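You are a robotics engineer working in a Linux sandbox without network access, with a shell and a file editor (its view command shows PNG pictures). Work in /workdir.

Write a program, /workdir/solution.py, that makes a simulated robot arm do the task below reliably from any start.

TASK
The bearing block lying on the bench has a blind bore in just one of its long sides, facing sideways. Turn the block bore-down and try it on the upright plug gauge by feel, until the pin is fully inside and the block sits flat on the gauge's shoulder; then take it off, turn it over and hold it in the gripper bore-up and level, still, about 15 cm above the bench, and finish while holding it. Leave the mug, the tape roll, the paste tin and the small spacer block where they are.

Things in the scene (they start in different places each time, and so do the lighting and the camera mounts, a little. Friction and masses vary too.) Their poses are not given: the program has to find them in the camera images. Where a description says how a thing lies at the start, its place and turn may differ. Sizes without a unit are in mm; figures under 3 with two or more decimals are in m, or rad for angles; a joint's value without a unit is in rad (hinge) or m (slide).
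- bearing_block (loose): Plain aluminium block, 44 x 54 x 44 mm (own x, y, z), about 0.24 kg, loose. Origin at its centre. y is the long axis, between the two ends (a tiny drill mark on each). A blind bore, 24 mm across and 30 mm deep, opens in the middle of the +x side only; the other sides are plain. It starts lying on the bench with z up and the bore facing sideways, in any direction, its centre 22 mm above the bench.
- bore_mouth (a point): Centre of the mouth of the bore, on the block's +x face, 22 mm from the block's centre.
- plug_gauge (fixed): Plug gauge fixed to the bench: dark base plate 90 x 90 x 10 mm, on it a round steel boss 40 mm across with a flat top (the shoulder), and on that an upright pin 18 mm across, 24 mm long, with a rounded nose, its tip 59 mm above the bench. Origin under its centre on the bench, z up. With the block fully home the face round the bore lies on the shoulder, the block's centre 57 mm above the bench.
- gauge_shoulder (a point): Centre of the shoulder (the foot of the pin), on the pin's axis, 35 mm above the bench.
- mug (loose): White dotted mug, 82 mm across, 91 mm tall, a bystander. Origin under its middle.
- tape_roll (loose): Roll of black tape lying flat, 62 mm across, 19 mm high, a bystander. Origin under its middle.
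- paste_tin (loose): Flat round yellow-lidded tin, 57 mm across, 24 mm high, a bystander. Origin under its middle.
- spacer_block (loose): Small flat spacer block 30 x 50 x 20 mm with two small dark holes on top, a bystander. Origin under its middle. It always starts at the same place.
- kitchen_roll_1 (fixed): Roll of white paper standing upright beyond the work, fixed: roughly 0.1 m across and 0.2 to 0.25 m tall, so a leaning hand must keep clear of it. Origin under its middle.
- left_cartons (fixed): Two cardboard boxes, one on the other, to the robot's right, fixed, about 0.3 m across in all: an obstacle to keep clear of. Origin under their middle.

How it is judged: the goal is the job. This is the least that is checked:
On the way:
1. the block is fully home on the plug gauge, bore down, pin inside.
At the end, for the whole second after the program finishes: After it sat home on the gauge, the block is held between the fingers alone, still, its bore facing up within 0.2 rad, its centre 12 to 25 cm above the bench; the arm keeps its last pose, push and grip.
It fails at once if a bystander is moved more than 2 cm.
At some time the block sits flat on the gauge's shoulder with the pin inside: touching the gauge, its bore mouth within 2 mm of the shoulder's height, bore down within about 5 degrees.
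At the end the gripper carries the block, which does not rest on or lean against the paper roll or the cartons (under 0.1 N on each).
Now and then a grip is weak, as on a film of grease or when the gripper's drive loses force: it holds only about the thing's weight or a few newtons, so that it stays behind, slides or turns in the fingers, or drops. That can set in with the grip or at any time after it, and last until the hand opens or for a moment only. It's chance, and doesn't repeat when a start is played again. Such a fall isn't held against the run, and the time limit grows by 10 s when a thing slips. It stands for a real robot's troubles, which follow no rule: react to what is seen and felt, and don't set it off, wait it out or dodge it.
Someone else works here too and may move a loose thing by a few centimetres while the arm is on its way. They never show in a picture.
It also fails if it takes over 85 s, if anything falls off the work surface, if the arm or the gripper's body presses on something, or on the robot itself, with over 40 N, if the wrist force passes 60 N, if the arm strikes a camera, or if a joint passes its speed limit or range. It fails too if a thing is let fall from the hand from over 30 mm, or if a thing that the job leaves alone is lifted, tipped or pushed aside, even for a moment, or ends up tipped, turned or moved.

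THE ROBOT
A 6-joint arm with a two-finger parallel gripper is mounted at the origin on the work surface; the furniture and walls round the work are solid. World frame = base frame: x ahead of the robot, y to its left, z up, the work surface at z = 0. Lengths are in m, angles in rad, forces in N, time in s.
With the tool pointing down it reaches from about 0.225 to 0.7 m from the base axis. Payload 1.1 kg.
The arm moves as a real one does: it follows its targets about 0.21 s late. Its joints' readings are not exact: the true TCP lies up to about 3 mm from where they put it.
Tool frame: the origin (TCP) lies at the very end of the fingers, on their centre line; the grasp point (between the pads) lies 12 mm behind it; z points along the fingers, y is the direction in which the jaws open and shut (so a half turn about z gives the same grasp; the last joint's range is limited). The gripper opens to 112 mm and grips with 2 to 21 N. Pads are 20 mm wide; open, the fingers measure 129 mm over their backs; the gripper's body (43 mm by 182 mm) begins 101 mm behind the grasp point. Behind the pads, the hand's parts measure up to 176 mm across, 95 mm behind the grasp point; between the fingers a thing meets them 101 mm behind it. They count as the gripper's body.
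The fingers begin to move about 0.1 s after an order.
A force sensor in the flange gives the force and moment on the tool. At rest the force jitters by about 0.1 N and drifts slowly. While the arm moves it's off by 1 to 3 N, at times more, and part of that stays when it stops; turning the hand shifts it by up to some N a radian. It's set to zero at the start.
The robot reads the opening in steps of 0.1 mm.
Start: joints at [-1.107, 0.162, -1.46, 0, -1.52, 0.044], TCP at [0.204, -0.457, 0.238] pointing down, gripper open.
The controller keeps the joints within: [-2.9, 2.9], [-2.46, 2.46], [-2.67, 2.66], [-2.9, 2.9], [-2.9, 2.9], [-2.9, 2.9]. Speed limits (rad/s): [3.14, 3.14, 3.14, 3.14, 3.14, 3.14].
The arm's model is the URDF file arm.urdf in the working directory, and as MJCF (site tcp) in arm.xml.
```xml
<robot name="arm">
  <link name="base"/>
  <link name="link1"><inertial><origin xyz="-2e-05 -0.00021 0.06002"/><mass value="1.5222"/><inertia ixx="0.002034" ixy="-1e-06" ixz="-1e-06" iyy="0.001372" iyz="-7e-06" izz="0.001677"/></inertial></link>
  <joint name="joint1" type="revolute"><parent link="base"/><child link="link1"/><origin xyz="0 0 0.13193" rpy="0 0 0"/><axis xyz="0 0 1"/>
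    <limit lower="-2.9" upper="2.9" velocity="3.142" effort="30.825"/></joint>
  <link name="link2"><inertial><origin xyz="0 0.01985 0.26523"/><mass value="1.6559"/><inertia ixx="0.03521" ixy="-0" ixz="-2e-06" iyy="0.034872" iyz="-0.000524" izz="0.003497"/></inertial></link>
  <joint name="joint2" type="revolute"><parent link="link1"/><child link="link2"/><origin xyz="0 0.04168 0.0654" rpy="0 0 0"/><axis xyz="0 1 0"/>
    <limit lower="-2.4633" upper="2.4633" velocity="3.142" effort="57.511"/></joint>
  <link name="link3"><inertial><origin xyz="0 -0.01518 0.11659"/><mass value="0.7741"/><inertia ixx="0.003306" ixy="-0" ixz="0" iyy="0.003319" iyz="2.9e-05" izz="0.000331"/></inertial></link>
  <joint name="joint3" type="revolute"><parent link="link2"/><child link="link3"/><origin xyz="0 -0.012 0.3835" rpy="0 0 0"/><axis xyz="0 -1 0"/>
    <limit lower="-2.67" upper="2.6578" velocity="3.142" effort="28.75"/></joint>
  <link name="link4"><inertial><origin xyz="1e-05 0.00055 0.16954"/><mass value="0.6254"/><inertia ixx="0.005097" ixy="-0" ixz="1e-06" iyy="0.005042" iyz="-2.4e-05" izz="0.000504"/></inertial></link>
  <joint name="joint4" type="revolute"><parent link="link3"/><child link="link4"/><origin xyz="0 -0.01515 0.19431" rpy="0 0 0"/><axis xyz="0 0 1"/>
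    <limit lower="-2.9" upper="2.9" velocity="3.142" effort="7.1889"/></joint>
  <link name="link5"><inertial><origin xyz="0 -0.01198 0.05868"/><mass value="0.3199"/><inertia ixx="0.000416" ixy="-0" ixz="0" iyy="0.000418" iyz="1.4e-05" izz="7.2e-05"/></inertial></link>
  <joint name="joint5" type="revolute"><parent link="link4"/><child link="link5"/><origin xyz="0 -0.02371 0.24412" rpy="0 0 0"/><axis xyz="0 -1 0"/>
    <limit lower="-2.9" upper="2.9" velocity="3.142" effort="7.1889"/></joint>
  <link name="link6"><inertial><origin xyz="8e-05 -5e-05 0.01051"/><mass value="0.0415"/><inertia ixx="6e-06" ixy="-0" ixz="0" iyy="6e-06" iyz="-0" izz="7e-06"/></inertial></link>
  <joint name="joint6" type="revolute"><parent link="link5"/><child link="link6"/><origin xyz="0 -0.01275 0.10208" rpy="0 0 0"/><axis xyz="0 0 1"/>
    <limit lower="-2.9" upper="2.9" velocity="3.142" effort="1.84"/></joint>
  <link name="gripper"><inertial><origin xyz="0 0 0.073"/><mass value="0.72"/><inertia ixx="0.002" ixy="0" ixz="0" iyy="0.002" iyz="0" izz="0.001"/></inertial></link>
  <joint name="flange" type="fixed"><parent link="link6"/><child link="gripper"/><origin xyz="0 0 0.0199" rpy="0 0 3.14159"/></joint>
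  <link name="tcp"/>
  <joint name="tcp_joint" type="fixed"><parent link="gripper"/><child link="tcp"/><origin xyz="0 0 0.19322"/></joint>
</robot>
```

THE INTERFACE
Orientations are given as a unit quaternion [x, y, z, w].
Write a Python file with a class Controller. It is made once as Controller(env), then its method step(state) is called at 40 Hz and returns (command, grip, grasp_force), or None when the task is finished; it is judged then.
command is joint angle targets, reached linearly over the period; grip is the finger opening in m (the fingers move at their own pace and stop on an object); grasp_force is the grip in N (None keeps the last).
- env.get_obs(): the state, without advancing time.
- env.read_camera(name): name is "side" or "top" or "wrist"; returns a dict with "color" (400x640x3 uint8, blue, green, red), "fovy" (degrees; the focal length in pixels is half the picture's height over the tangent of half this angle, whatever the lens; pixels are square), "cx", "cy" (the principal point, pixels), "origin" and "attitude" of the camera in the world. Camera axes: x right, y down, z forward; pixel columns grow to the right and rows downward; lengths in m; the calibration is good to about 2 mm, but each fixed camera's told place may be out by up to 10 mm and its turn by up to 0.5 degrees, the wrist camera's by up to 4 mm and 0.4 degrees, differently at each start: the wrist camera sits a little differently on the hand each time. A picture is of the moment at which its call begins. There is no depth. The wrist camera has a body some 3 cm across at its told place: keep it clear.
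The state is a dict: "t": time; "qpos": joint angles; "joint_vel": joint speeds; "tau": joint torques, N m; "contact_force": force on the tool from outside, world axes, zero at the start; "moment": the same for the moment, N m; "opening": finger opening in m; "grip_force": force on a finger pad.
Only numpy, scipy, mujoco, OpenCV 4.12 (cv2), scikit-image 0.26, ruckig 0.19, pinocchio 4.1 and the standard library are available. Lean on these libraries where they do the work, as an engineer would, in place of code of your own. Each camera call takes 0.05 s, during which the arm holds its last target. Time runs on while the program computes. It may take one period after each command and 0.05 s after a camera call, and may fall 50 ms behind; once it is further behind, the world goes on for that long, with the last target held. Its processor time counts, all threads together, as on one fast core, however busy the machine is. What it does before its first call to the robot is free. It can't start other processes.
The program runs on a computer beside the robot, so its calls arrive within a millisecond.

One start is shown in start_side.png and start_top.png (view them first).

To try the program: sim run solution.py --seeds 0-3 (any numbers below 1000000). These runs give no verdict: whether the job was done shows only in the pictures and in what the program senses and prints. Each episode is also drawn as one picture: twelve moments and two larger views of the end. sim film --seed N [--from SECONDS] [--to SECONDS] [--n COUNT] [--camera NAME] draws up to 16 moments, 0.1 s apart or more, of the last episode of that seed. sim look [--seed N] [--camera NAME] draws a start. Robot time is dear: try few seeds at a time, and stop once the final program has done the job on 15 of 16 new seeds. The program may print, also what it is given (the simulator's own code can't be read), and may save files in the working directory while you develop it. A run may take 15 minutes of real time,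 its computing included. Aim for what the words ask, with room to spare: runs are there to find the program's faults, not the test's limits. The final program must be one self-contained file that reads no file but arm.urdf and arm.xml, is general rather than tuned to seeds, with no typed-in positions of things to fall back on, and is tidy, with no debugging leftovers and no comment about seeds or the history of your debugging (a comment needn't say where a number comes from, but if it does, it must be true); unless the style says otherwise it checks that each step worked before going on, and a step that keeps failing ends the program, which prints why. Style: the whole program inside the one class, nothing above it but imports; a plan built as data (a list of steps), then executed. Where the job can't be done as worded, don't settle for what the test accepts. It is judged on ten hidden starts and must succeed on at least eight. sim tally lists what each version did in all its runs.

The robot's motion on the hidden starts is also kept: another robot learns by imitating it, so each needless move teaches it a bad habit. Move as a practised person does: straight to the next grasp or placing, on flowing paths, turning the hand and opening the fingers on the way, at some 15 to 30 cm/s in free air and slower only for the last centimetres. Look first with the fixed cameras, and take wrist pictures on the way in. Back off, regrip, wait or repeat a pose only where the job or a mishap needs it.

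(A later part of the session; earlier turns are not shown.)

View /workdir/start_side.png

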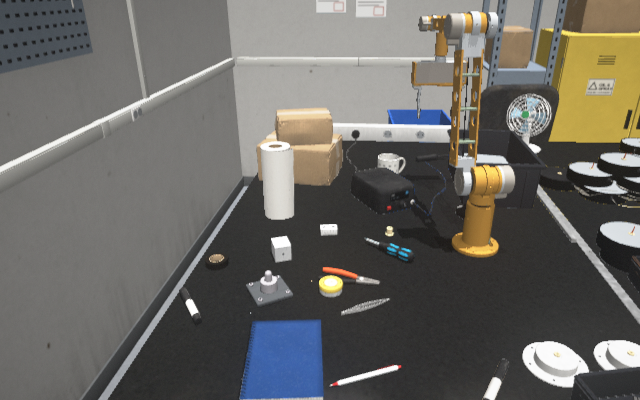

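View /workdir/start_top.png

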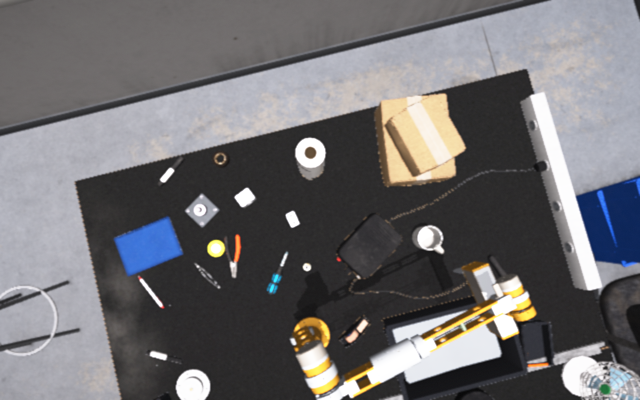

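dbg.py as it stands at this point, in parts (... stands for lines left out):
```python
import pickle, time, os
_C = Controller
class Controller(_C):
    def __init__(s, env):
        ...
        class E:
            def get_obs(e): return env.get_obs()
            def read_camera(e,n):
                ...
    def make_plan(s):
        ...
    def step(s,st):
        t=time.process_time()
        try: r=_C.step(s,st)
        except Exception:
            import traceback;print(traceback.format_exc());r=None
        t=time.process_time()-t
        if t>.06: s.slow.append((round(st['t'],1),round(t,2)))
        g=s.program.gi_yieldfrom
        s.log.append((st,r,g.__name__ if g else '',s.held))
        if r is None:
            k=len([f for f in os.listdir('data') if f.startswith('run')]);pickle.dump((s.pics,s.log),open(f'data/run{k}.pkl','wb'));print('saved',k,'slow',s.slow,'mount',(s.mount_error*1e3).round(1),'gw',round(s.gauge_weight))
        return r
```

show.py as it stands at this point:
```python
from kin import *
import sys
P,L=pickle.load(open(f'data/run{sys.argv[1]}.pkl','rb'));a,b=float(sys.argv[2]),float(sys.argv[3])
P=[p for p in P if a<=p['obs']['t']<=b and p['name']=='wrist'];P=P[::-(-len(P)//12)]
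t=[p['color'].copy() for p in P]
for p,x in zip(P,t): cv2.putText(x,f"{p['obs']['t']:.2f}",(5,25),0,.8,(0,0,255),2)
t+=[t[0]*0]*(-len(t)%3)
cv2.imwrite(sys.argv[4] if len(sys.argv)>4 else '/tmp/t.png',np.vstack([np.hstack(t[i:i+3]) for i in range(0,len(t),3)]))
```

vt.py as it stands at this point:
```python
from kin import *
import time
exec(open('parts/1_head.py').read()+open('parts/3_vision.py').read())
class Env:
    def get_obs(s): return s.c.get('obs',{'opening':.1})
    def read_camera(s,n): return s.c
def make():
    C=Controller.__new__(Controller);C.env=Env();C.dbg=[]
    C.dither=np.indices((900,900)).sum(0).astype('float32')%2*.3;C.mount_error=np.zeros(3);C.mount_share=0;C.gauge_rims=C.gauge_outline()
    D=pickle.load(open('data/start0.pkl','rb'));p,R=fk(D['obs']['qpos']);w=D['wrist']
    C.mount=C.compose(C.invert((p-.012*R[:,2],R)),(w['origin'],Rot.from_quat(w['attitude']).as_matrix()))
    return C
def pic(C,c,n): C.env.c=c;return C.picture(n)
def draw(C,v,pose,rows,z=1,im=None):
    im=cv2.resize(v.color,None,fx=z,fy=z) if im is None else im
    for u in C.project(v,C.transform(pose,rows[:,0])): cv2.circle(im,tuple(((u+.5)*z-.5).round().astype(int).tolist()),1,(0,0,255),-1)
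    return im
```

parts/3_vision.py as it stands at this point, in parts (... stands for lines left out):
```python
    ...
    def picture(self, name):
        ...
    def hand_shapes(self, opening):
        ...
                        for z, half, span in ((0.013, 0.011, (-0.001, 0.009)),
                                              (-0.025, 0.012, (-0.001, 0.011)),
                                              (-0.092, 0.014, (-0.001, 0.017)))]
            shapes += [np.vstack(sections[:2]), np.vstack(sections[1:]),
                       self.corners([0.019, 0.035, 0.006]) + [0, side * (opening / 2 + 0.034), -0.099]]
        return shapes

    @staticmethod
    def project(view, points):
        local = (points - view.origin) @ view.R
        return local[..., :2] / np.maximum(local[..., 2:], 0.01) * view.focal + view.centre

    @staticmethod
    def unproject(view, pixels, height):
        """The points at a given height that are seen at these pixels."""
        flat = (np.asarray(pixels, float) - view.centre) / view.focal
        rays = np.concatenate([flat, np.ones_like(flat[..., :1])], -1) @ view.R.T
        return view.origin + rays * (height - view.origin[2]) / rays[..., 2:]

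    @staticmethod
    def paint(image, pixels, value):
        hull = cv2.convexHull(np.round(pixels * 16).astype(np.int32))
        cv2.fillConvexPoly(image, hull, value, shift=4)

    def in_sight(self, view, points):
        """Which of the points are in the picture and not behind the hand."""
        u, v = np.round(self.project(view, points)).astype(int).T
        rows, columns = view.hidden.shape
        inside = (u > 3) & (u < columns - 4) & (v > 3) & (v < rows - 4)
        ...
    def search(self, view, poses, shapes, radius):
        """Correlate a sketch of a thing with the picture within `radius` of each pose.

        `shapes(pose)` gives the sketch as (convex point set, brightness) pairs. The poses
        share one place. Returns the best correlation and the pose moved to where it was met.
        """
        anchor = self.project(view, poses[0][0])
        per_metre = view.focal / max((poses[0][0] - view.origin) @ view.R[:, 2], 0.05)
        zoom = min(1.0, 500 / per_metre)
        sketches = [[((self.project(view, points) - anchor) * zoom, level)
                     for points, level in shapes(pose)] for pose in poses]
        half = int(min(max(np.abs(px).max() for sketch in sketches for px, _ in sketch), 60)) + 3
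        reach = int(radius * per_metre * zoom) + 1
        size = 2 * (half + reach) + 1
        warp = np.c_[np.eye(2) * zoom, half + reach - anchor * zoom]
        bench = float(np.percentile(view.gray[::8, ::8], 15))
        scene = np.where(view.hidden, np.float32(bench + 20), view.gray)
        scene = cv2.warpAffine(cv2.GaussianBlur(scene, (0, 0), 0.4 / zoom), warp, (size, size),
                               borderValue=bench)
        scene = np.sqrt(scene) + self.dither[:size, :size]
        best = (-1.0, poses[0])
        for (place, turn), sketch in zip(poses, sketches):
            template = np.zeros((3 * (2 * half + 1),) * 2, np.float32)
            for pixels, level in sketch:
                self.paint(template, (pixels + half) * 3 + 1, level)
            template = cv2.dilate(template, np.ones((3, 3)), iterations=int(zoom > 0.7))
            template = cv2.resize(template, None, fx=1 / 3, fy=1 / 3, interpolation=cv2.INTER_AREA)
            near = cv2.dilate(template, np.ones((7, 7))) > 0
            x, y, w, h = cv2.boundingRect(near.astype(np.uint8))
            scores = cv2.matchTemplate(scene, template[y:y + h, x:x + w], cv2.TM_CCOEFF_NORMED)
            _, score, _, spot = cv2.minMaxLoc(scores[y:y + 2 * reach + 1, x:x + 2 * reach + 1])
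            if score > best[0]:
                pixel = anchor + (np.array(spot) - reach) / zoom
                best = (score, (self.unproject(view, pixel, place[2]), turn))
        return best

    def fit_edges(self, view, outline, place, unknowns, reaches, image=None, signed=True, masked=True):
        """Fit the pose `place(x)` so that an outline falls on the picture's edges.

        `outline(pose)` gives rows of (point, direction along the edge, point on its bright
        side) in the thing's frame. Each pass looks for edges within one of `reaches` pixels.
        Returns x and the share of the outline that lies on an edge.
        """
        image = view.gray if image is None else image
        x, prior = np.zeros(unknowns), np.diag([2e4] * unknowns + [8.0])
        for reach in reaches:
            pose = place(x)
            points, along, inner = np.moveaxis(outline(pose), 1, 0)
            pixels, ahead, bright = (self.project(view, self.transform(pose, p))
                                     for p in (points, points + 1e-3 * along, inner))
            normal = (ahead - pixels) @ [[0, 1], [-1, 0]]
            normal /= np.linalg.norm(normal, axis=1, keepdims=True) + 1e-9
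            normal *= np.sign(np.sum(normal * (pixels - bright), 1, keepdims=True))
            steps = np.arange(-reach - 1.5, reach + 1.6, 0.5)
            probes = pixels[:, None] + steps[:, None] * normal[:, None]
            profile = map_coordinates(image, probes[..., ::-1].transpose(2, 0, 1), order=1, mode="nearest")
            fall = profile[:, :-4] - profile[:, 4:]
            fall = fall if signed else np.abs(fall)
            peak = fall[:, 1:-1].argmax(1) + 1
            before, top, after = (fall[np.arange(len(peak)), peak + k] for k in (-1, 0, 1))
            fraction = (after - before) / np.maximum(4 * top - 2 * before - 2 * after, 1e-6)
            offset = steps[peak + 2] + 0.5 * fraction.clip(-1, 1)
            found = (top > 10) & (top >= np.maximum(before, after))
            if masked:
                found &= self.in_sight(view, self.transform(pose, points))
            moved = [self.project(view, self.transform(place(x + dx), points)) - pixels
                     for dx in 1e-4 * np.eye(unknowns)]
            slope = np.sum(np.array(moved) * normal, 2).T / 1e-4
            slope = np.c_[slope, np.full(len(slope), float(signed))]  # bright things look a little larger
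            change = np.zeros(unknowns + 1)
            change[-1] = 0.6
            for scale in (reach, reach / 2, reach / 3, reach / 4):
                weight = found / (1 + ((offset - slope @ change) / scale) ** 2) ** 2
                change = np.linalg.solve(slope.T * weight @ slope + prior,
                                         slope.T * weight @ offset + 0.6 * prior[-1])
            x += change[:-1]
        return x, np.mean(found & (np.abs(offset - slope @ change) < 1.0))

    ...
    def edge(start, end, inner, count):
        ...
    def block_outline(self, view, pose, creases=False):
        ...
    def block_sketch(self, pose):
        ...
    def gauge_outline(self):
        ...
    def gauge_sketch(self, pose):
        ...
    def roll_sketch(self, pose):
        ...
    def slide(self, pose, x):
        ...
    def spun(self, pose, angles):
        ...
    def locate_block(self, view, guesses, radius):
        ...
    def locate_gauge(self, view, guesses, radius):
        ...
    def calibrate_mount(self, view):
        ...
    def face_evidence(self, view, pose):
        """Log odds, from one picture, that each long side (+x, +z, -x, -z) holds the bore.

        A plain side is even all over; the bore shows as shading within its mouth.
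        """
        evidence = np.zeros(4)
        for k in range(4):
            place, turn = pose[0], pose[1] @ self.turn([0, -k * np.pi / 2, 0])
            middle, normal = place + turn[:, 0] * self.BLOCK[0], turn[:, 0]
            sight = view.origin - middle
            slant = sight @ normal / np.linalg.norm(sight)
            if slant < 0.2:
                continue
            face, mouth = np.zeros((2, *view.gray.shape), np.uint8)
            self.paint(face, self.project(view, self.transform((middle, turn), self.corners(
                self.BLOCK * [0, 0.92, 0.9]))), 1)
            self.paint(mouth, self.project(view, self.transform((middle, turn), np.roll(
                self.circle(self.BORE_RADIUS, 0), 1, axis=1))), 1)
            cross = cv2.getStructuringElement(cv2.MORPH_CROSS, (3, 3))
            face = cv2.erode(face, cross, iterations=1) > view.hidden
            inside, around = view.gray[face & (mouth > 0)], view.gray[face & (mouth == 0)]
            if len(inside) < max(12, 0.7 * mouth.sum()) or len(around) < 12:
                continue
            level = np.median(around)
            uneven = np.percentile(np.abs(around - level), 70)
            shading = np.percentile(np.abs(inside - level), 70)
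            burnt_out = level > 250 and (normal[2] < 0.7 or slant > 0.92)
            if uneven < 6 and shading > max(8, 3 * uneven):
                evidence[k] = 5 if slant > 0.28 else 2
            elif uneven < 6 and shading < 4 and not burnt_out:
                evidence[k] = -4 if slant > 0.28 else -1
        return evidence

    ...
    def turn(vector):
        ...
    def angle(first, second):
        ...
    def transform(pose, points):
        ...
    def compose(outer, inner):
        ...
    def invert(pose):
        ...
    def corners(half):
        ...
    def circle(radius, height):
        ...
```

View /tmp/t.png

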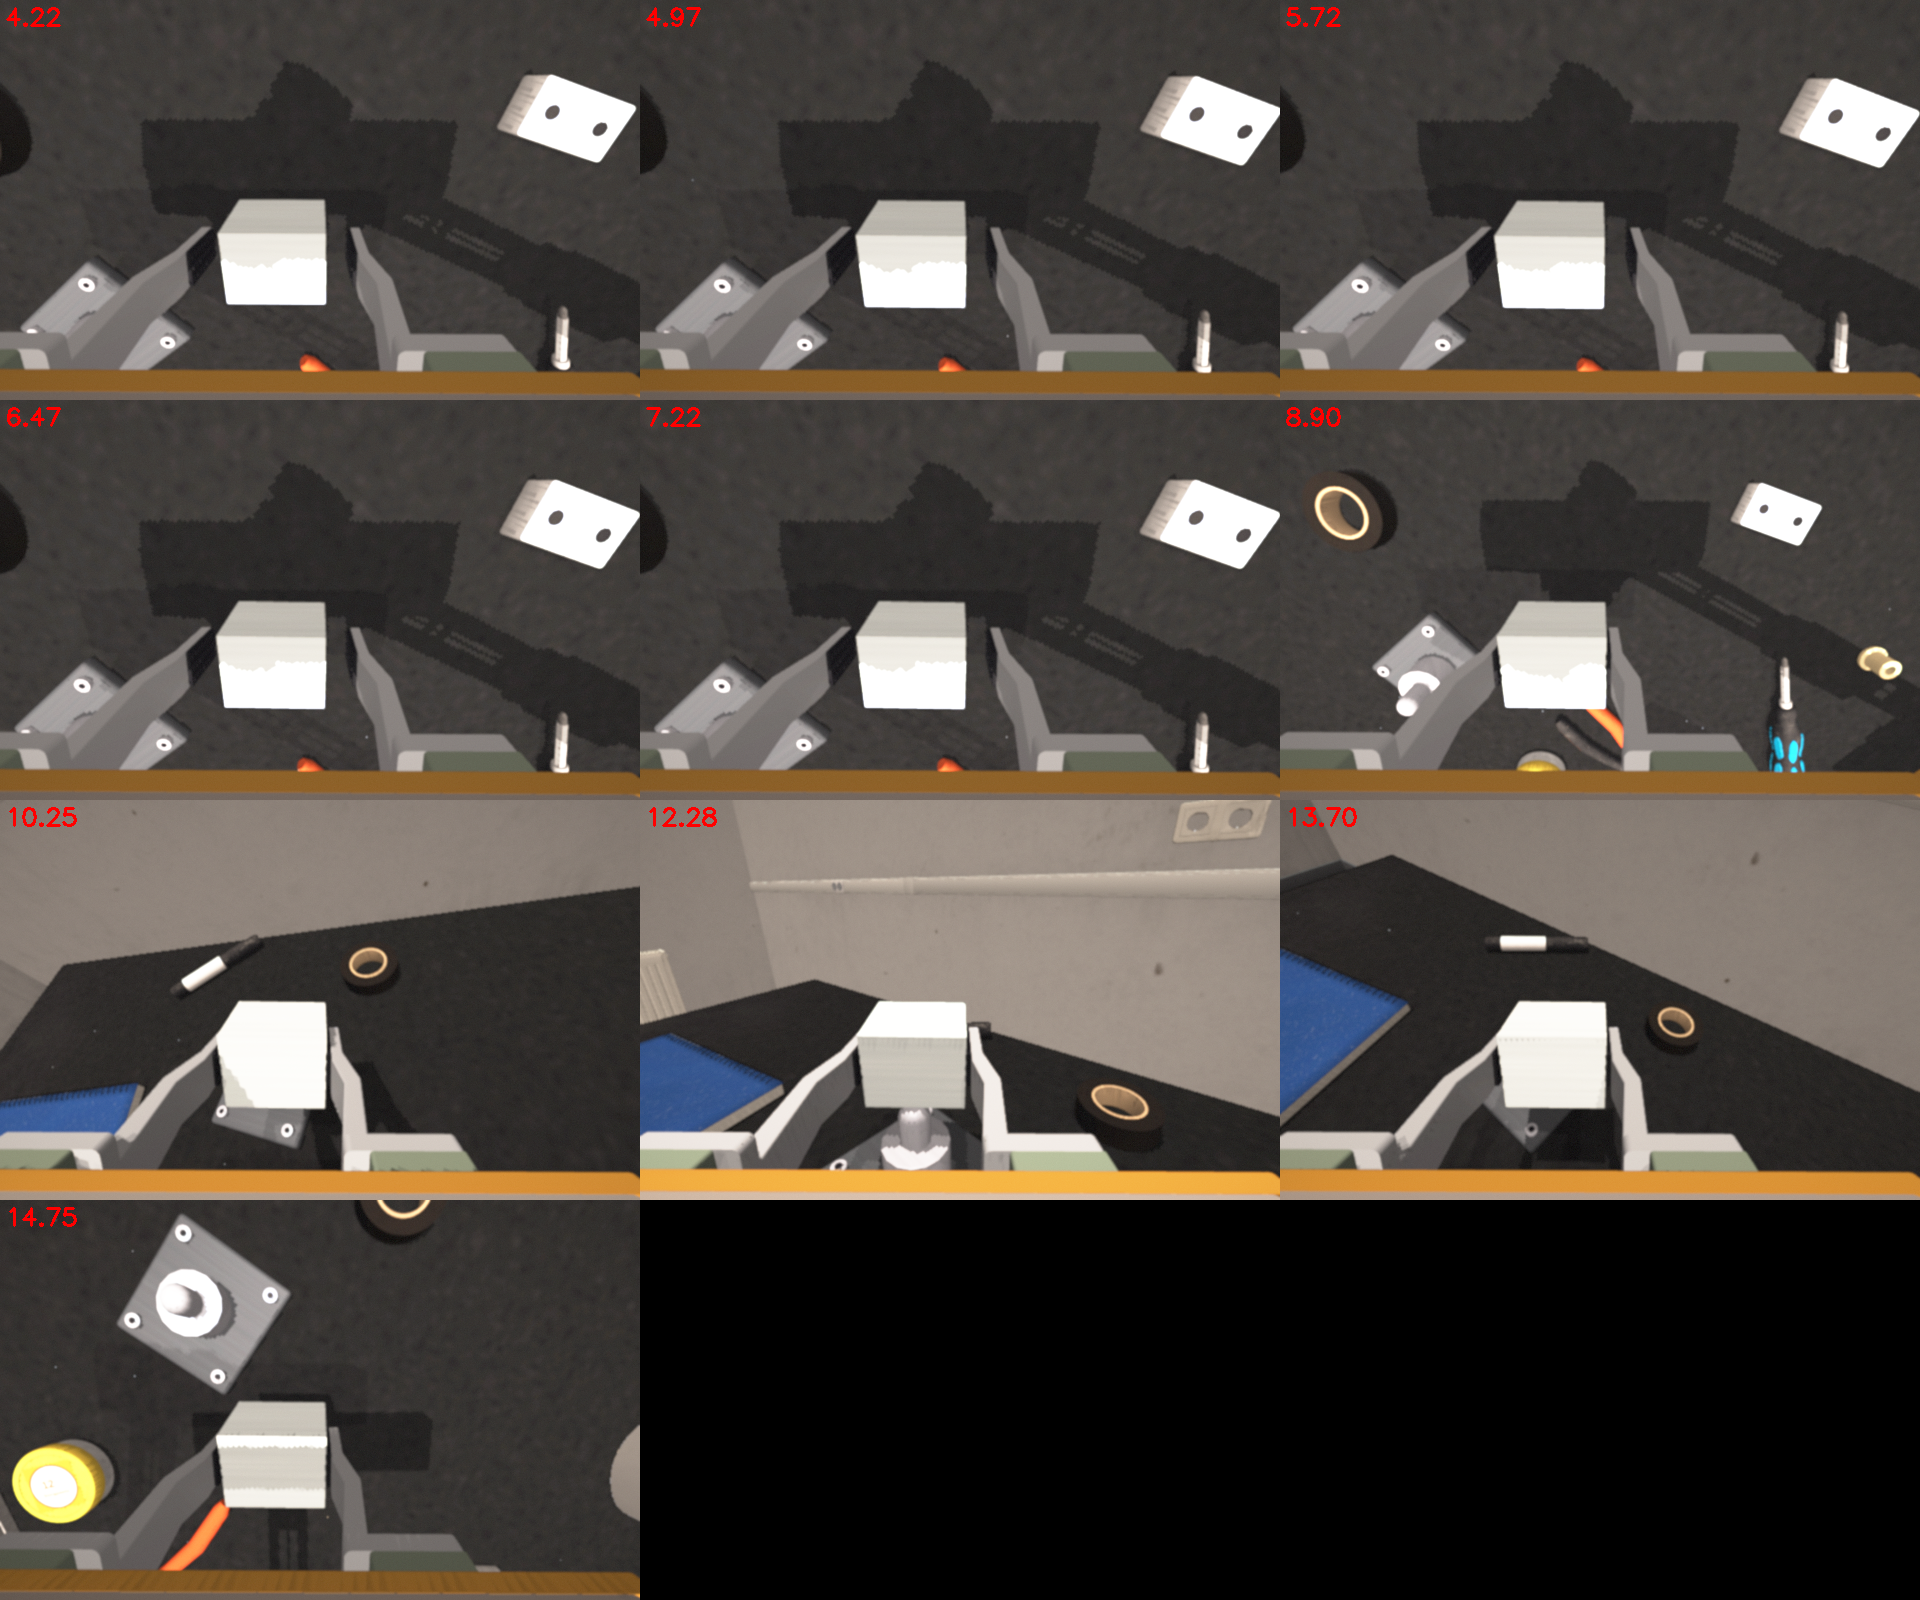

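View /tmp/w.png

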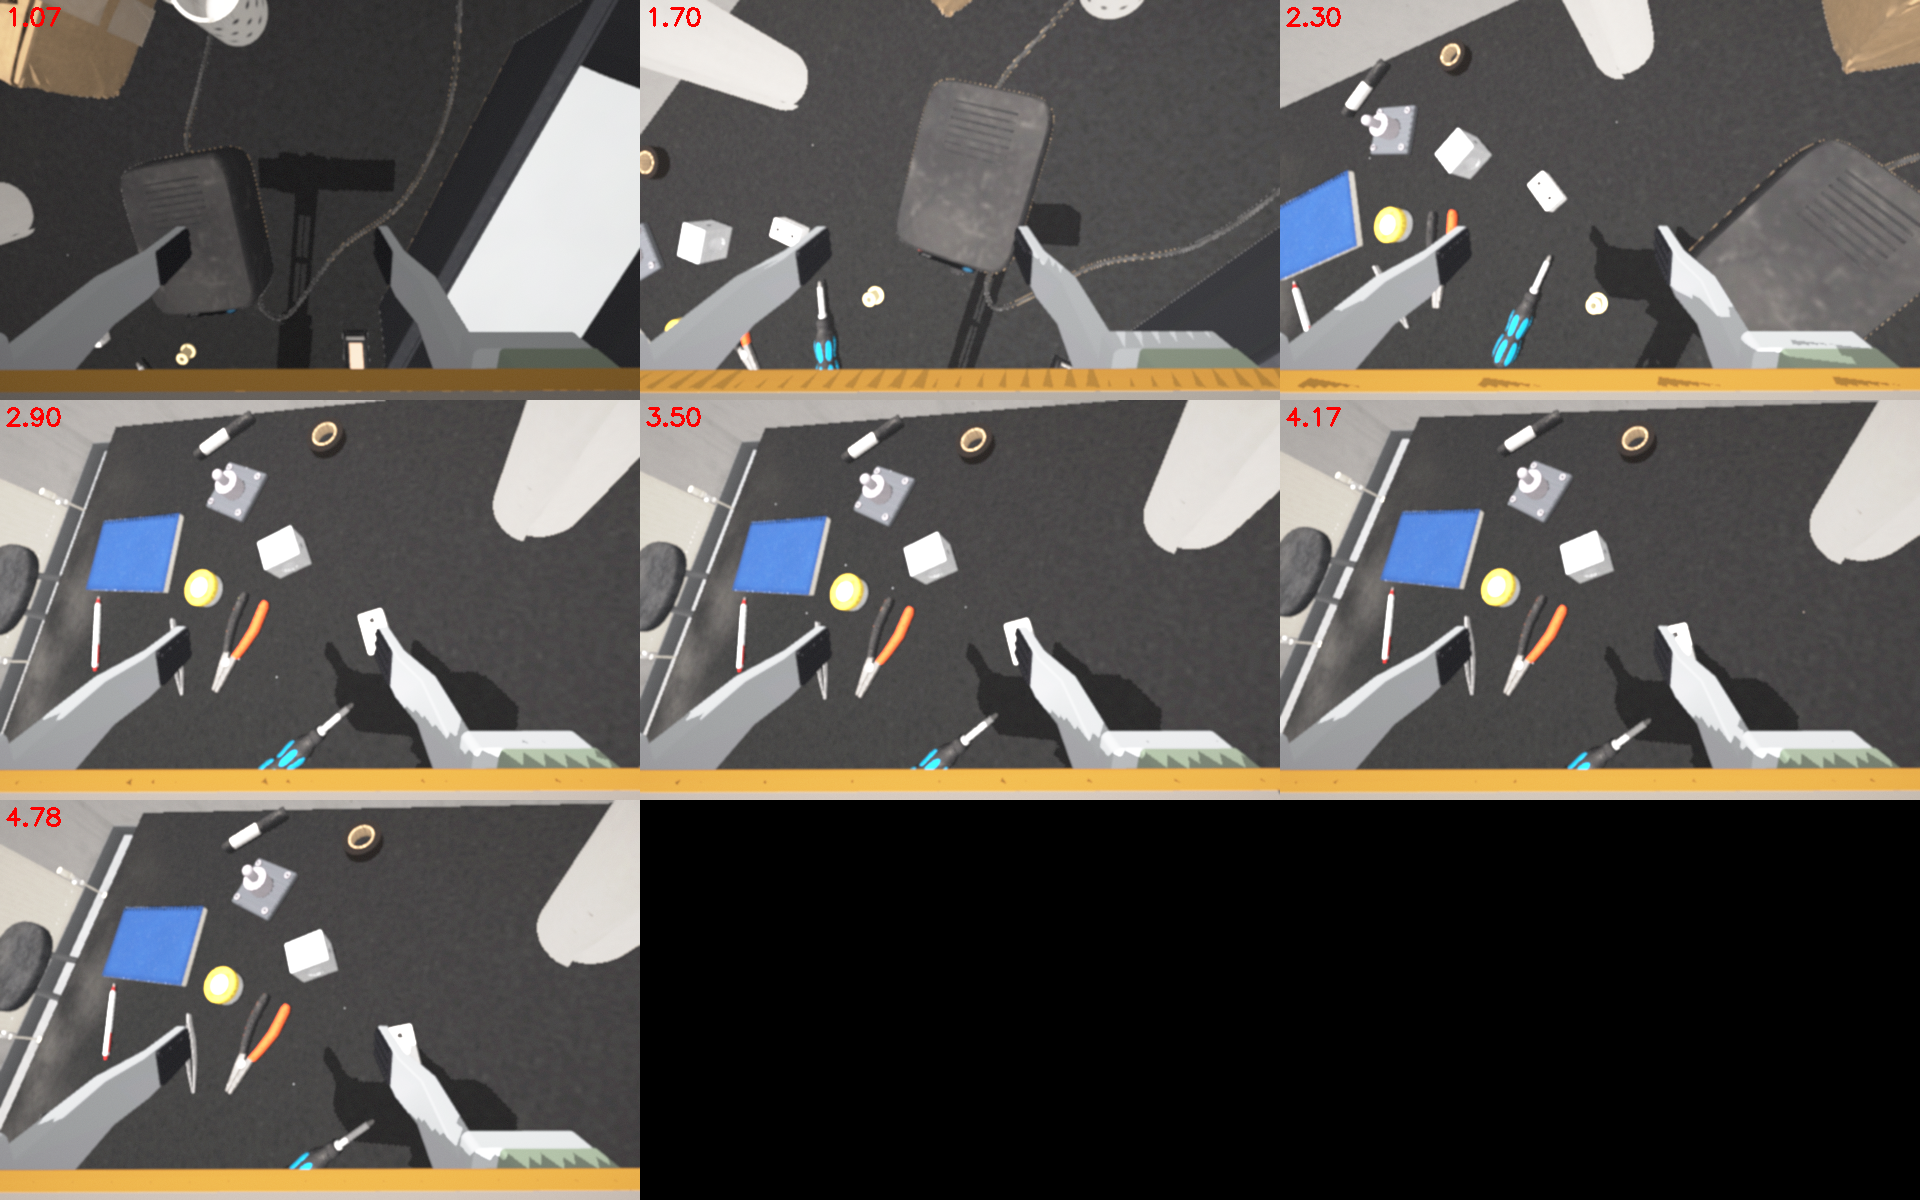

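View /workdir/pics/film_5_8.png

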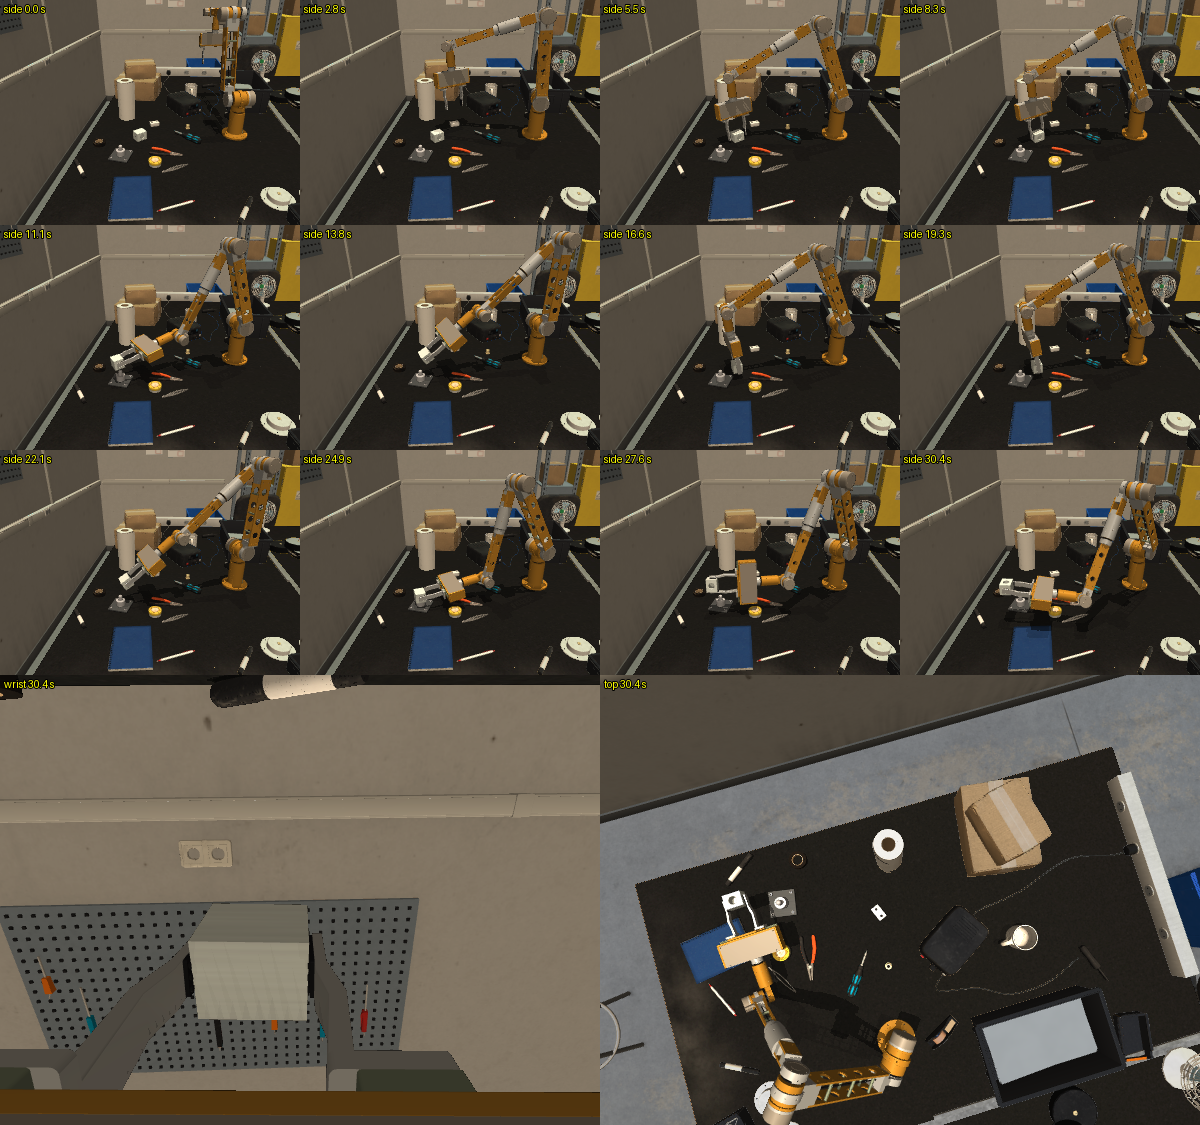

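```bash
cd /workdir; cat > faces.py <<'E'
from vt import *
import sys
C=make();T=[]
for k in sys.argv[1:]:
  P,L=pickle.load(open(f'data/run{k}.pkl','rb'));n=0
  for p in P:
    if p['block'] is None or p['held'] is not None or p['name']=='top' or n>=8: continue
    C.mount_error=p['me'];v=pic(C,p,p['name'])
    b,sh=C.locate_block(v,C.spun(p['block'],[-.2,0,.2]),.05)
    if sh<.6: continue
    n+=1;u=C.project(v,b[0]).astype(int);g=cv2.getRectSubPix(v.gray,(80,80),tuple(u.astype(float)))
    im=cv2.resize(np.clip((g-100)*1.7,0,255).astype('uint8'),None,fx=4,fy=4,interpolation=cv2.INTER_NEAREST)
    cv2.putText(im,f"{p['obs']['t']:.1f} {C.face_evidence(v,b)}",(2,15),0,.5,255);T.append(im)
T+=[T[0]*0]*(-len(T)%6);cv2.imwrite('/tmp/t.png',np.vstack([np.hstack(T[i:i+6]) for i in range(0,len(T),6)]))
E
python faces.py 1 0
```

View /tmp/t.png

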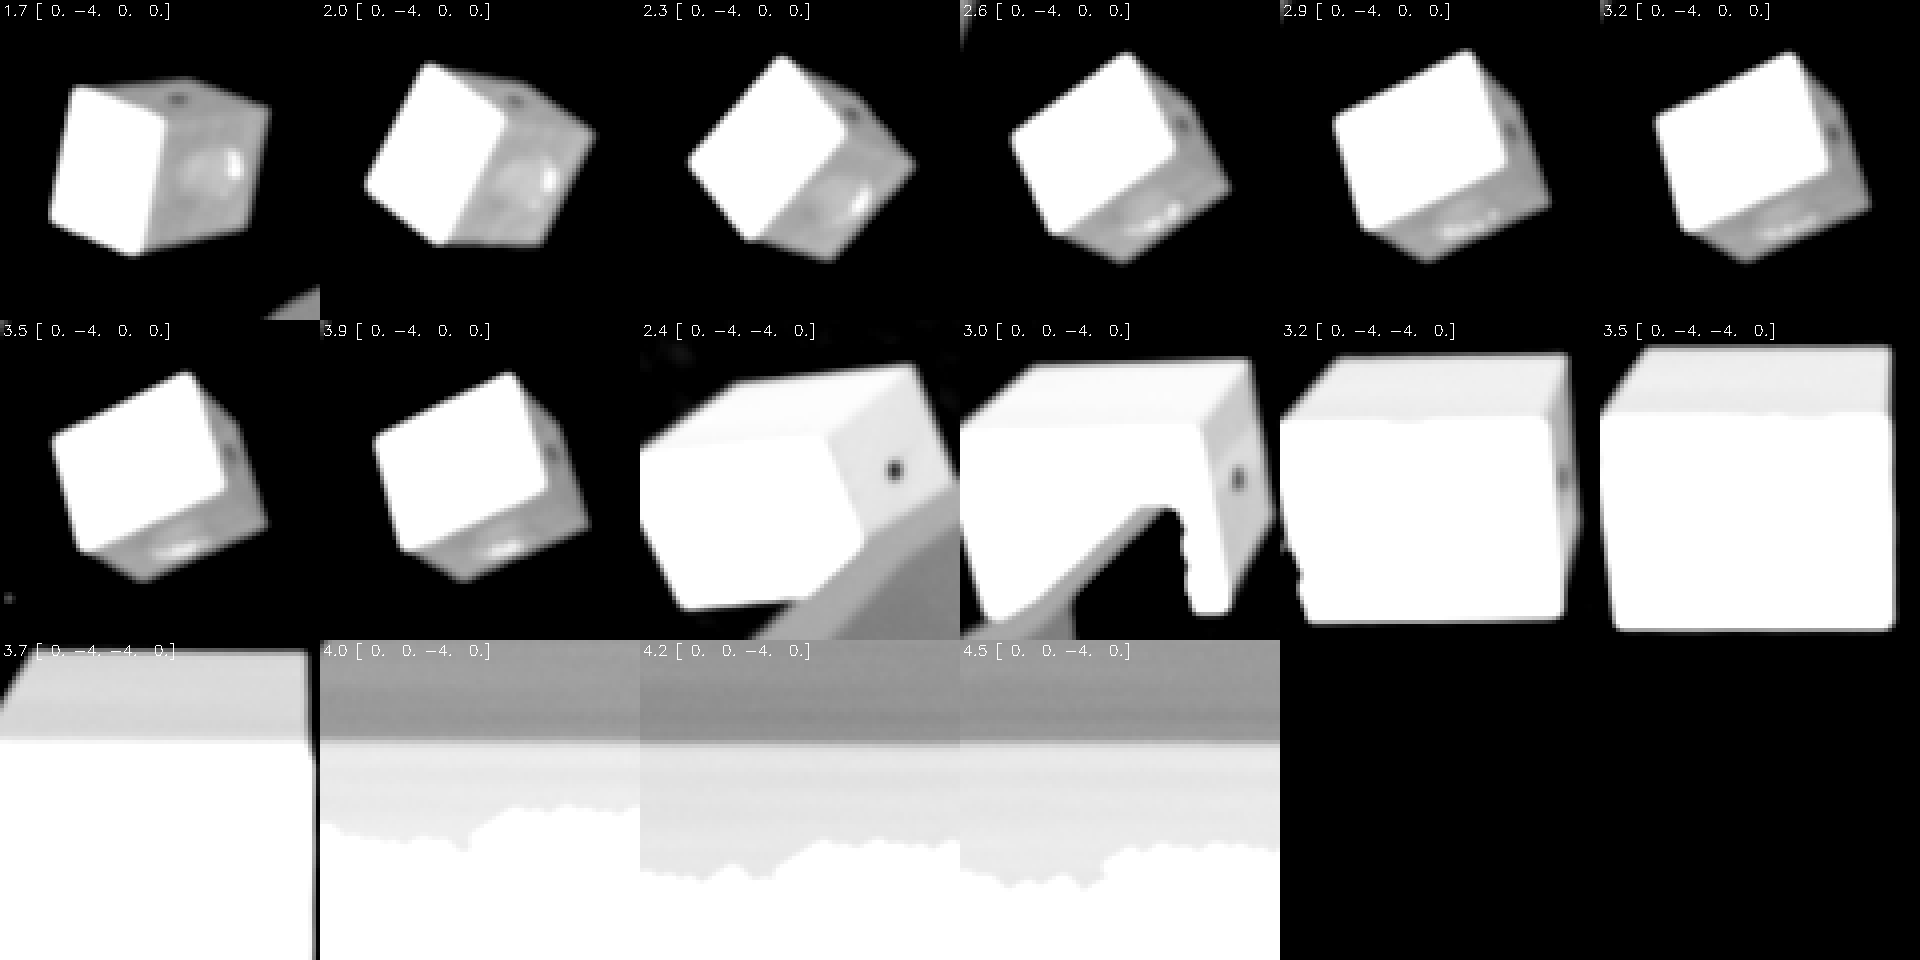

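```bash
cd /workdir; python - <<'E'
s=open('parts/3_vision.py').read()
a=s.index("            inside, around = view.gray[face");b=s.index("        return evidence")
s=s[:a]+'''            rows, columns = np.nonzero(face)
            inside, levels = mouth[rows, columns] > 0, view.gray[rows, columns]
            if inside.sum() < max(12, 0.7 * mouth.sum()) or (~inside).sum() < 12:
                continue
            ramp = np.c_[rows - rows.mean(), columns - columns.mean(), np.ones(len(rows))]
            plain = ~inside
            for _ in range(3):
                misfit = np.abs(levels - ramp @ np.linalg.lstsq(ramp[plain], levels[plain])[0])
                uneven = np.percentile(misfit[~inside], 75)
                plain = ~inside & (misfit <= uneven + 0.5)
            shading = np.percentile(misfit[inside], 85)
            burnt_out = np.median(levels) > 250 and (normal[2] < 0.7 or slant > 0.92)
            if uneven < 7 and shading > max(9, 3.5 * uneven):
                evidence[k] = 5 if slant > 0.28 else 2
            elif shading < 4.5 and not burnt_out:
                evidence[k] = -4 if slant > 0.28 else -1
            #DBG self.dbg.append((k,round(float(slant),2),int(np.median(levels)),round(float(uneven),1),round(float(shading),1),int(evidence[k])))
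'''+s[b:]
a=s.index("        bench = float(np.percentile");b=s.index("        best = (-1.0")
s=s[:a]+'''        seen = cv2.warpAffine(np.float32(view.hidden == 0), warp, (size, size), flags=cv2.INTER_NEAREST)
        scene = cv2.warpAffine(cv2.GaussianBlur(view.gray, (0, 0), 0.4 / zoom), warp, (size, size))
        scene = (np.sqrt(scene) - 8) * seen
'''+s[b:]
a=s.index("            near = cv2.dilate(template");b=s.index("            if score > best[0]")
s=s[:a]+'''            window = np.float32(cv2.dilate(template, np.ones((7, 7))) > 0)
            _, score, _, spot = cv2.minMaxLoc(self.correlate(scene, seen, template, window))
'''+s[b:]
s=s.replace('''    def fit_edges(''','''    @staticmethod
    def correlate(scene, seen, template, window):
        """Normalised correlation over the seen pixels in the template's window; less seen scores less."""
        count, sum_t, sum_tt, sum_s, sum_ss, sum_st = (
            cv2.matchTemplate(image, kernel, cv2.TM_CCORR) for image, kernel in
            ((seen, window), (seen, template), (seen, template ** 2),
             (scene, window), (scene ** 2, window), (scene, template)))
        count = np.maximum(count, 1)
        spread = (sum_tt - sum_t ** 2 / count + 0.002 * count) * (sum_ss - sum_s ** 2 / count + 0.2 * count)
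        return (sum_st - sum_s * sum_t / count) / np.sqrt(np.maximum(spread, 1e-3)) * (count / window.sum()) ** 0.15

    def fit_edges(''')
open('parts/3_vision.py','w').write(s)
s=open('vt.py').read().replace("open('parts/3_vision.py').read()","open('parts/3_vision.py').read().replace('#DBG ','')");open('vt.py','w').write(s)
E
python vtest.py | cut -c1-170 | head -12; cat > carrytest.py <<'E'
from vt import *
import sys
C=make();T=[]
for k in sys.argv[1:]:
  P,L=pickle.load(open(f'data/run{k}.pkl','rb'));G=P[-1]['gauge'];print('final gauge',G[0])
  for p in P[3:]:
    if p['name']!='wrist':continue
    C.mount_error=p['me'];v=pic(C,p,p['name']);o=f"{p['obs']['t']:.2f} "
    if p['held'] is not None:
      held=p['held'];t=time.time()
      place=lambda x: C.compose(v.hand, (held[0] + [x[0], 0, x[1]], C.turn([0, x[2] / 0.03, 0]) @ held[1]))
      x,sh=C.fit_edges(v, lambda pose: C.block_outline(v, pose, True), place, 3, (8, 4, 2, 2),signed=False, masked=False)
      o+=f"hand {(x[:2]*1e3).round(1)} {np.degrees(x[2]/.03):.1f} {sh:.2f} "
      C.paint(v.hidden, C.project(v, C.transform(C.compose(v.hand, held), C.corners(C.BLOCK + 0.002))), 1)
    elif p['block'] is not None:
      t=time.time();b,sh=C.locate_block(v,C.spun(p['block'],np.arange(-5,6)*.25),.075);C.dbg=[];C.face_evidence(v,b);o+=f"blk {sh:.2f} {time.time()-t:.3f}s {C.dbg} "
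    g=(G[0]+[.012,.01,0],G[1]);vis=C.in_sight(v,C.transform(g,C.gauge_rims[:,0])).mean()
    if vis>.2:
      g,sh=C.locate_gauge(v,[g],.03);o+=f"gauge vis {vis:.2f} sh {sh:.2f} {((g[0]-G[0])[:2]*1e3).round(1)}"
    print(o)
E
python carrytest.py 0 1
```

```text
3 [0.94 0.83 0.91 0.73 1.   0.87 1.  ] [0.4592 0.2576] 0.09 [(0, 0.23, 142, 1.4, 1.6, -1), (1, 0.49, 254, 0.0, 0.0, -4)] 0.159
4 [0.94 0.82 0.9  0.74 1.   1.   1.  ] [0.5006 0.2292] 0.02 [(1, 0.48, 255, 0.2, 0.1, -4)] 0.143
5 [0.93 0.81 0.87 0.7  1.   0.82 1.  ] [0.4472 0.326 ] 0.0 [(0, 0.54, 157, 2.3, 48.0, 5), (1, 0.52, 255, 0.0, 0.0, -4)] 0.152
6 [0.96 0.8  0.9  0.7  1.   0.86 0.88] [0.5191 0.1158] 0.03 [(0, 0.65, 198, 2.1, 23.7, 5), (1, 0.44, 255, 0.0, 0.0, -4)] 0.149
7 [0.92 0.57 0.89 0.76 1.   0.99 1.  ] [0.5045 0.3704] 0.06 [(0, 0.82, 162, 2.0, 2.4, -4), (1, 0.52, 255, 0.0, 0.0, -4)] 0.149
8 [0.94 0.58 0.88 0.71 1.   0.91 1.  ] [0.4441 0.2256] 0.04 [(0, 0.76, 223, 1.3, 40.0, 5), (1, 0.48, 255, 0.0, 0.0, -4)] 0.155
9 [0.93 0.82 0.9  0.7  1.   0.89 1.  ] [0.5798 0.1968] 0.09 [(0, 0.51, 189, 1.7, 1.8, -4), (1, 0.46, 255, 0.0, 0.0, -4)] 0.154
10 [0.95 0.3  0.91 0.71 1.   0.99 1.  ] [0.4784 0.2425] 0.03 [(1, 0.48, 253, 0.4, 0.7, -4), (2, 0.39, 185, 3.3, 23.8, 5)] 0.154
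11 [0.93 0.31 0.87 0.73 1.   0.93 0.77] [0.5423 0.1429] 0.01 [(1, 0.45, 248, 0.3, 1.0, -4)] 0.152
12 [0.94 0.6  0.9  0.71 1.   0.87 1.  ] [0.5862 0.2794] 0.04 [(1, 0.49, 255, 0.0, 0.0, -4)] 0.156
13 [0.91 0.35 0.91 0.74 1.   0.95 0.78] [0.4445 0.1638] 0.0 [(0, 0.86, 194, 1.9, 1.5, -4), (1, 0.49, 255, 0.0, 0.0, -4)] 0.149
14 [0.94 0.84 0.91 0.73 1.   0.95 1.  ] [0.4205 0.0935] 0.01 [(0, 0.84, 169, 1.0, 1.1, -4), (1, 0.46, 252, 0.3, 0.2, -4)] 0.15
final gauge [0.4605 0.3708 0.    ]
0.62 blk 0.00 0.027s [] 
1.07 blk 0.00 0.026s [] 
1.52 blk 0.17 0.027s [] 
1.98 blk 0.37 0.027s [(2, 0.29, 246, 2.1, 1.4, -4)] 
2.42 blk 0.63 0.029s [(1, 0.66, 255, 0.0, 0.0, -4), (2, 0.32, 249, 1.3, 0.9, -4)] 
2.88 blk 0.62 0.028s [(1, 0.77, 255, 0.0, 0.0, -4), (2, 0.34, 248, 1.2, 1.0, -4)] gauge vis 0.76 sh 0.34 [-1.  -4.6]
2.98 blk 0.82 0.012s [(2, 0.34, 247, 1.1, 0.9, -4)] gauge vis 0.67 sh 0.24 [-3.5 -2.8]
3.23 blk 0.92 0.014s [(1, 0.86, 255, 0.0, 0.0, -4), (2, 0.34, 241, 1.6, 1.3, -4)] gauge vis 0.49 sh 0.17 [-2.7 -1.8]
3.48 blk 1.00 0.012s [(1, 0.88, 255, 0.0, 0.0, -4), (2, 0.34, 240, 1.5, 1.4, -4)] gauge vis 0.37 sh 0.17 [-2.3 -1.8]
3.73 blk 1.00 0.012s [(1, 0.86, 255, 0.0, 0.0, -4), (2, 0.37, 228, 1.5, 1.8, -4)] gauge vis 0.28 sh 0.17 [-2.2 -2.8]
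3.98 blk 0.98 0.013s [(1, 0.82, 255, 5.6, 9.5, 0), (2, 0.4, 192, 2.2, 3.0, -4)] 
4.22 blk 0.75 0.013s [(1, 0.8, 255, 4.7, 10.7, 0), (2, 0.42, 187, 2.3, 3.2, -4)] 
4.47 blk 0.73 0.015s [(1, 0.8, 255, 4.2, 9.2, 0), (2, 0.42, 190, 2.4, 3.1, -4)] 
4.72 blk 0.87 0.013s [(1, 0.79, 255, 4.8, 10.3, 0), (2, 0.43, 187, 2.2, 2.9, -4)] 
4.97 blk 0.82 0.013s [(1, 0.79, 255, 5.5, 12.4, 0), (2, 0.43, 182, 2.2, 2.9, -4)] 
5.22 blk 0.78 0.013s [(1, 0.79, 255, 4.6, 10.3, 0), (2, 0.43, 188, 2.2, 3.0, -4)] 
5.47 blk 0.80 0.013s [(1, 0.79, 255, 5.4, 12.2, 0), (2, 0.43, 183, 2.2, 3.1, -4)] 
5.72 blk 0.73 0.013s [(1, 0.79, 255, 4.9, 11.1, 0), (2, 0.43, 186, 2.2, 3.1, -4)] 
5.97 blk 0.78 0.016s [(1, 0.79, 255, 4.5, 10.2, 0), (2, 0.43, 189, 2.2, 3.0, -4)] 
6.22 blk 0.75 0.013s [(1, 0.79, 255, 4.5, 10.2, 0), (2, 0.43, 189, 2.2, 3.0, -4)] 
6.47 blk 0.73 0.013s [(1, 0.79, 255, 4.8, 10.9, 0), (2, 0.43, 187, 2.2, 3.1, -4)] 
6.72 blk 0.75 0.013s [(1, 0.79, 255, 4.5, 10.5, 0), (2, 0.43, 188, 2.3, 3.0, -4)] 
6.97 blk 0.82 0.013s [(1, 0.79, 255, 4.6, 10.8, 0), (2, 0.43, 188, 2.2, 3.1, -4)] 
7.22 blk 0.80 0.013s [(1, 0.79, 255, 4.6, 10.7, 0), (2, 0.43, 188, 2.2, 3.1, -4)] 
8.00 hand [-1.4  3.2] -0.4 0.99 
8.45 hand [-1.4  3.3] -0.4 0.99 gauge vis 0.30 sh 0.17 [-2.3 -3.4]
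8.90 hand [-1.5  3.4] -0.4 0.94 gauge vis 0.63 sh 0.30 [-0.3 -2.3]
9.35 hand [-1.5  3.6] -0.5 0.97 gauge vis 0.61 sh 0.26 [-0.1 -1.3]
9.80 hand [-1.4  3.7] -0.0 0.86 gauge vis 0.21 sh 0.03 [-0.3 -0.9]
10.25 hand [-1.2  3.4] -0.4 0.86 
10.70 hand [-1.3  3.3] 1.0 0.93 
11.03 hand [-1.2  3.2] 1.2 0.94 gauge vis 0.33 sh 0.07 [-0.2  2.6]
12.28 hand [-1.2  2.9] 0.3 0.89 gauge vis 0.36 sh 0.17 [-1.5  2.3]
12.80 hand [-1.2  3.1] 0.4 0.91 gauge vis 0.32 sh 0.17 [-1.5  2.5]
13.25 hand [-1.2  3.1] 0.7 0.97 
13.70 hand [-1.3  3.2] 0.2 0.86 
14.15 hand [-1.5  3.5] -0.7 0.91 gauge vis 0.74 sh 0.38 [-1.  -0.6]
14.60 hand [-1.3  3.5] -1.0 0.99 gauge vis 1.00 sh 0.64 [-0.4 -0.4]
14.75 hand [-1.3  3.6] -1.1 1.00 gauge vis 0.96 sh 0.64 [-0.2 -0.5]
16.75 blk 0.63 0.013s [(1, 0.8, 237, 13.0, 21.8, 0), (2, 0.42, 150, 2.0, 2.6, -4)] gauge vis 0.61 sh 0.17 [-1.7 -3.6]
17.20 blk 0.98 0.012s [(1, 0.88, 253, 1.3, 1.5, -4), (2, 0.35, 177, 2.3, 2.4, -4)] gauge vis 0.91 sh 0.64 [0.2 0.1]
17.45 blk 0.98 0.012s [(1, 0.89, 255, 0.0, 0.0, -4), (2, 0.34, 211, 2.8, 2.8, -4)] gauge vis 0.93 sh 0.62 [0.2 0.3]
17.70 blk 1.00 0.012s [(1, 0.89, 255, 0.0, 0.0, -4), (2, 0.34, 202, 2.5, 2.4, -4)] gauge vis 0.93 sh 0.63 [0.4 0.1]
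17.95 blk 1.00 0.013s [(1, 0.86, 242, 6.4, 6.6, 0), (2, 0.37, 152, 2.2, 2.3, -4)] gauge vis 0.88 sh 0.30 [ 0.2 -1.3]
18.20 blk 0.73 0.013s [(1, 0.82, 239, 11.8, 5.6, 0), (2, 0.41, 148, 2.0, 2.8, -4)] gauge vis 0.76 sh 0.25 [-0.6 -1.4]
18.45 blk 0.58 0.013s [(1, 0.8, 238, 16.3, 23.2, 0), (2, 0.42, 149, 1.9, 2.5, -4)] gauge vis 0.67 sh 0.22 [-0.7 -1.6]
18.70 blk 0.60 0.013s [(1, 0.79, 237, 16.4, 23.5, 0), (2, 0.43, 149, 1.8, 2.6, -4)] gauge vis 0.67 sh 0.18 [-1.6 -3.8]
18.95 blk 0.58 0.013s [(1, 0.79, 237, 15.9, 23.4, 0), (2, 0.43, 149, 1.8, 2.8, -4)] gauge vis 0.67 sh 0.16 [-1.6 -3.8]
19.77 hand [-1.   3.7] 0.0 0.94 gauge vis 0.64 sh 0.22 [-0.7 -1.4]
20.23 hand [-1.   3.6] -0.0 0.97 gauge vis 0.61 sh 0.24 [-0.9 -1.3]
20.68 hand [-1.   3.8] 0.1 0.97 gauge vis 0.88 sh 0.64 [-0.1  0.2]
21.12 hand [-0.7  3.3] -0.7 0.97 gauge vis 1.00 sh 0.66 [0.2 0.8]
21.57 hand [-1.1  3.6] -0.7 0.94 gauge vis 0.82 sh 0.43 [-0.   0.5]
22.02 hand [-0.9  3.6] -0.2 0.86 
22.48 hand [-0.7  3.2] 1.1 0.91 
22.82 hand [-0.7  3.1] 1.3 0.93 gauge vis 0.24 sh 0.11 [-1.4 -0.4]
25.35 hand [-0.5  3. ] 0.8 0.81 
25.95 hand [-0.5  3. ] 1.4 0.86 
26.57 hand [-0.8  3.2] 1.1 0.97 gauge vis 0.37 sh 0.12 [4.4 6.6]
27.20 hand [-1.4  4.8] -0.0 0.93 gauge vis 0.82 sh 0.21 [1.6 2.8]
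27.82 hand [-1.6  4.9] -0.4 0.90 gauge vis 0.63 sh 0.18 [2.3 3. ]
28.45 hand [-0.7  3.9] 0.5 0.81 
28.52 hand [-0.8  4. ] 0.4 0.83 
28.98 hand [-0.1  3.5] 1.5 0.76 
final gauge [0.489  0.4269 0.    ]
0.47 blk 0.00 0.025s [] 
0.78 blk 0.00 0.024s [] 
1.07 blk 0.00 0.026s [] 
1.38 blk 0.43 0.025s [] 
1.70 blk 1.00 0.026s [(1, 0.56, 255, 0.0, 0.0, -4), (2, 0.73, 202, 4.2, 15.2, 5)] 
2.00 blk 1.00 0.027s [(1, 0.62, 255, 0.0, 0.0, -4), (2, 0.68, 209, 4.7, 12.7, 0)] gauge vis 1.00 sh 0.70 [-1.1 -0.5]
2.30 blk 1.00 0.012s [(1, 0.69, 255, 0.0, 0.0, -4), (2, 0.61, 205, 5.6, 12.9, 0)] gauge vis 1.00 sh 0.78 [-0.8 -0.7]
2.60 blk 1.00 0.012s [(1, 0.75, 255, 0.0, 0.0, -4), (2, 0.52, 203, 8.9, 15.3, 0)] gauge vis 1.00 sh 0.75 [-0.5 -0.5]
2.90 blk 1.00 0.013s [(1, 0.8, 255, 0.0, 0.0, -4), (2, 0.45, 200, 9.6, 14.6, 0)] gauge vis 1.00 sh 0.78 [-0.1 -0.2]
3.20 blk 1.00 0.012s [(1, 0.81, 255, 0.0, 0.0, -4), (2, 0.43, 198, 7.9, 14.2, 0)] gauge vis 1.00 sh 0.78 [ 0.1 -0.4]
3.50 blk 1.00 0.012s [(1, 0.81, 255, 0.0, 0.0, -4), (2, 0.43, 198, 8.7, 20.9, 0)] gauge vis 1.00 sh 0.78 [ 0.1 -0.3]
3.88 blk 1.00 0.012s [(1, 0.82, 255, 0.0, 0.0, -4), (2, 0.43, 198, 7.4, 20.5, 0)] gauge vis 1.00 sh 0.76 [ 0.2 -0.1]
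4.17 blk 1.00 0.012s [(1, 0.84, 255, 0.0, 0.0, -4), (2, 0.41, 193, 14.5, 17.5, 0)] gauge vis 1.00 sh 0.74 [0.1 0. ]
4.47 blk 1.00 0.012s [(1, 0.84, 255, 0.0, 0.0, -4), (2, 0.41, 193, 7.9, 20.7, 0)] gauge vis 1.00 sh 0.75 [0.1 0.3]
4.78 blk 1.00 0.011s [(1, 0.84, 255, 0.0, 0.0, -4), (2, 0.41, 192, 9.2, 19.6, 0)] gauge vis 1.00 sh 0.74 [0.1 0.3]
5.15 blk 1.00 0.011s [(1, 0.84, 255, 0.0, 0.0, -4), (2, 0.41, 192, 9.2, 18.4, 0)] gauge vis 1.00 sh 0.72 [0.1 0.3]
5.45 blk 1.00 0.011s [(1, 0.84, 255, 0.0, 0.0, -4), (2, 0.41, 193, 12.5, 20.3, 0)] gauge vis 1.00 sh 0.72 [-0.   0.1]
5.75 blk 1.00 0.011s [(1, 0.84, 255, 0.0, 0.0, -4), (2, 0.41, 193, 11.6, 17.9, 0)] gauge vis 1.00 sh 0.75 [0. 0.]
6.12 blk 1.00 0.011s [(1, 0.84, 255, 0.0, 0.0, -4), (2, 0.41, 192, 14.5, 19.9, 0)] gauge vis 1.00 sh 0.74 [0.2 0.1]
6.42 blk 1.00 0.011s [(1, 0.84, 255, 0.0, 0.0, -4), (2, 0.41, 193, 13.1, 19.4, 0)] gauge vis 1.00 sh 0.74 [0.1 0.2]
6.80 blk 1.00 0.011s [(1, 0.84, 255, 0.0, 0.0, -4), (2, 0.41, 193, 13.3, 22.6, 0)] gauge vis 1.00 sh 0.72 [0.1 0.2]
7.10 blk 1.00 0.011s [(1, 0.84, 255, 0.0, 0.0, -4), (2, 0.41, 193, 7.7, 23.3, 0)] gauge vis 1.00 sh 0.71 [0.1 0.2]
7.40 blk 1.00 0.011s [(1, 0.84, 255, 0.0, 0.0, -4), (2, 0.41, 193, 12.0, 23.9, 0)] gauge vis 1.00 sh 0.78 [0.1 0.1]
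```

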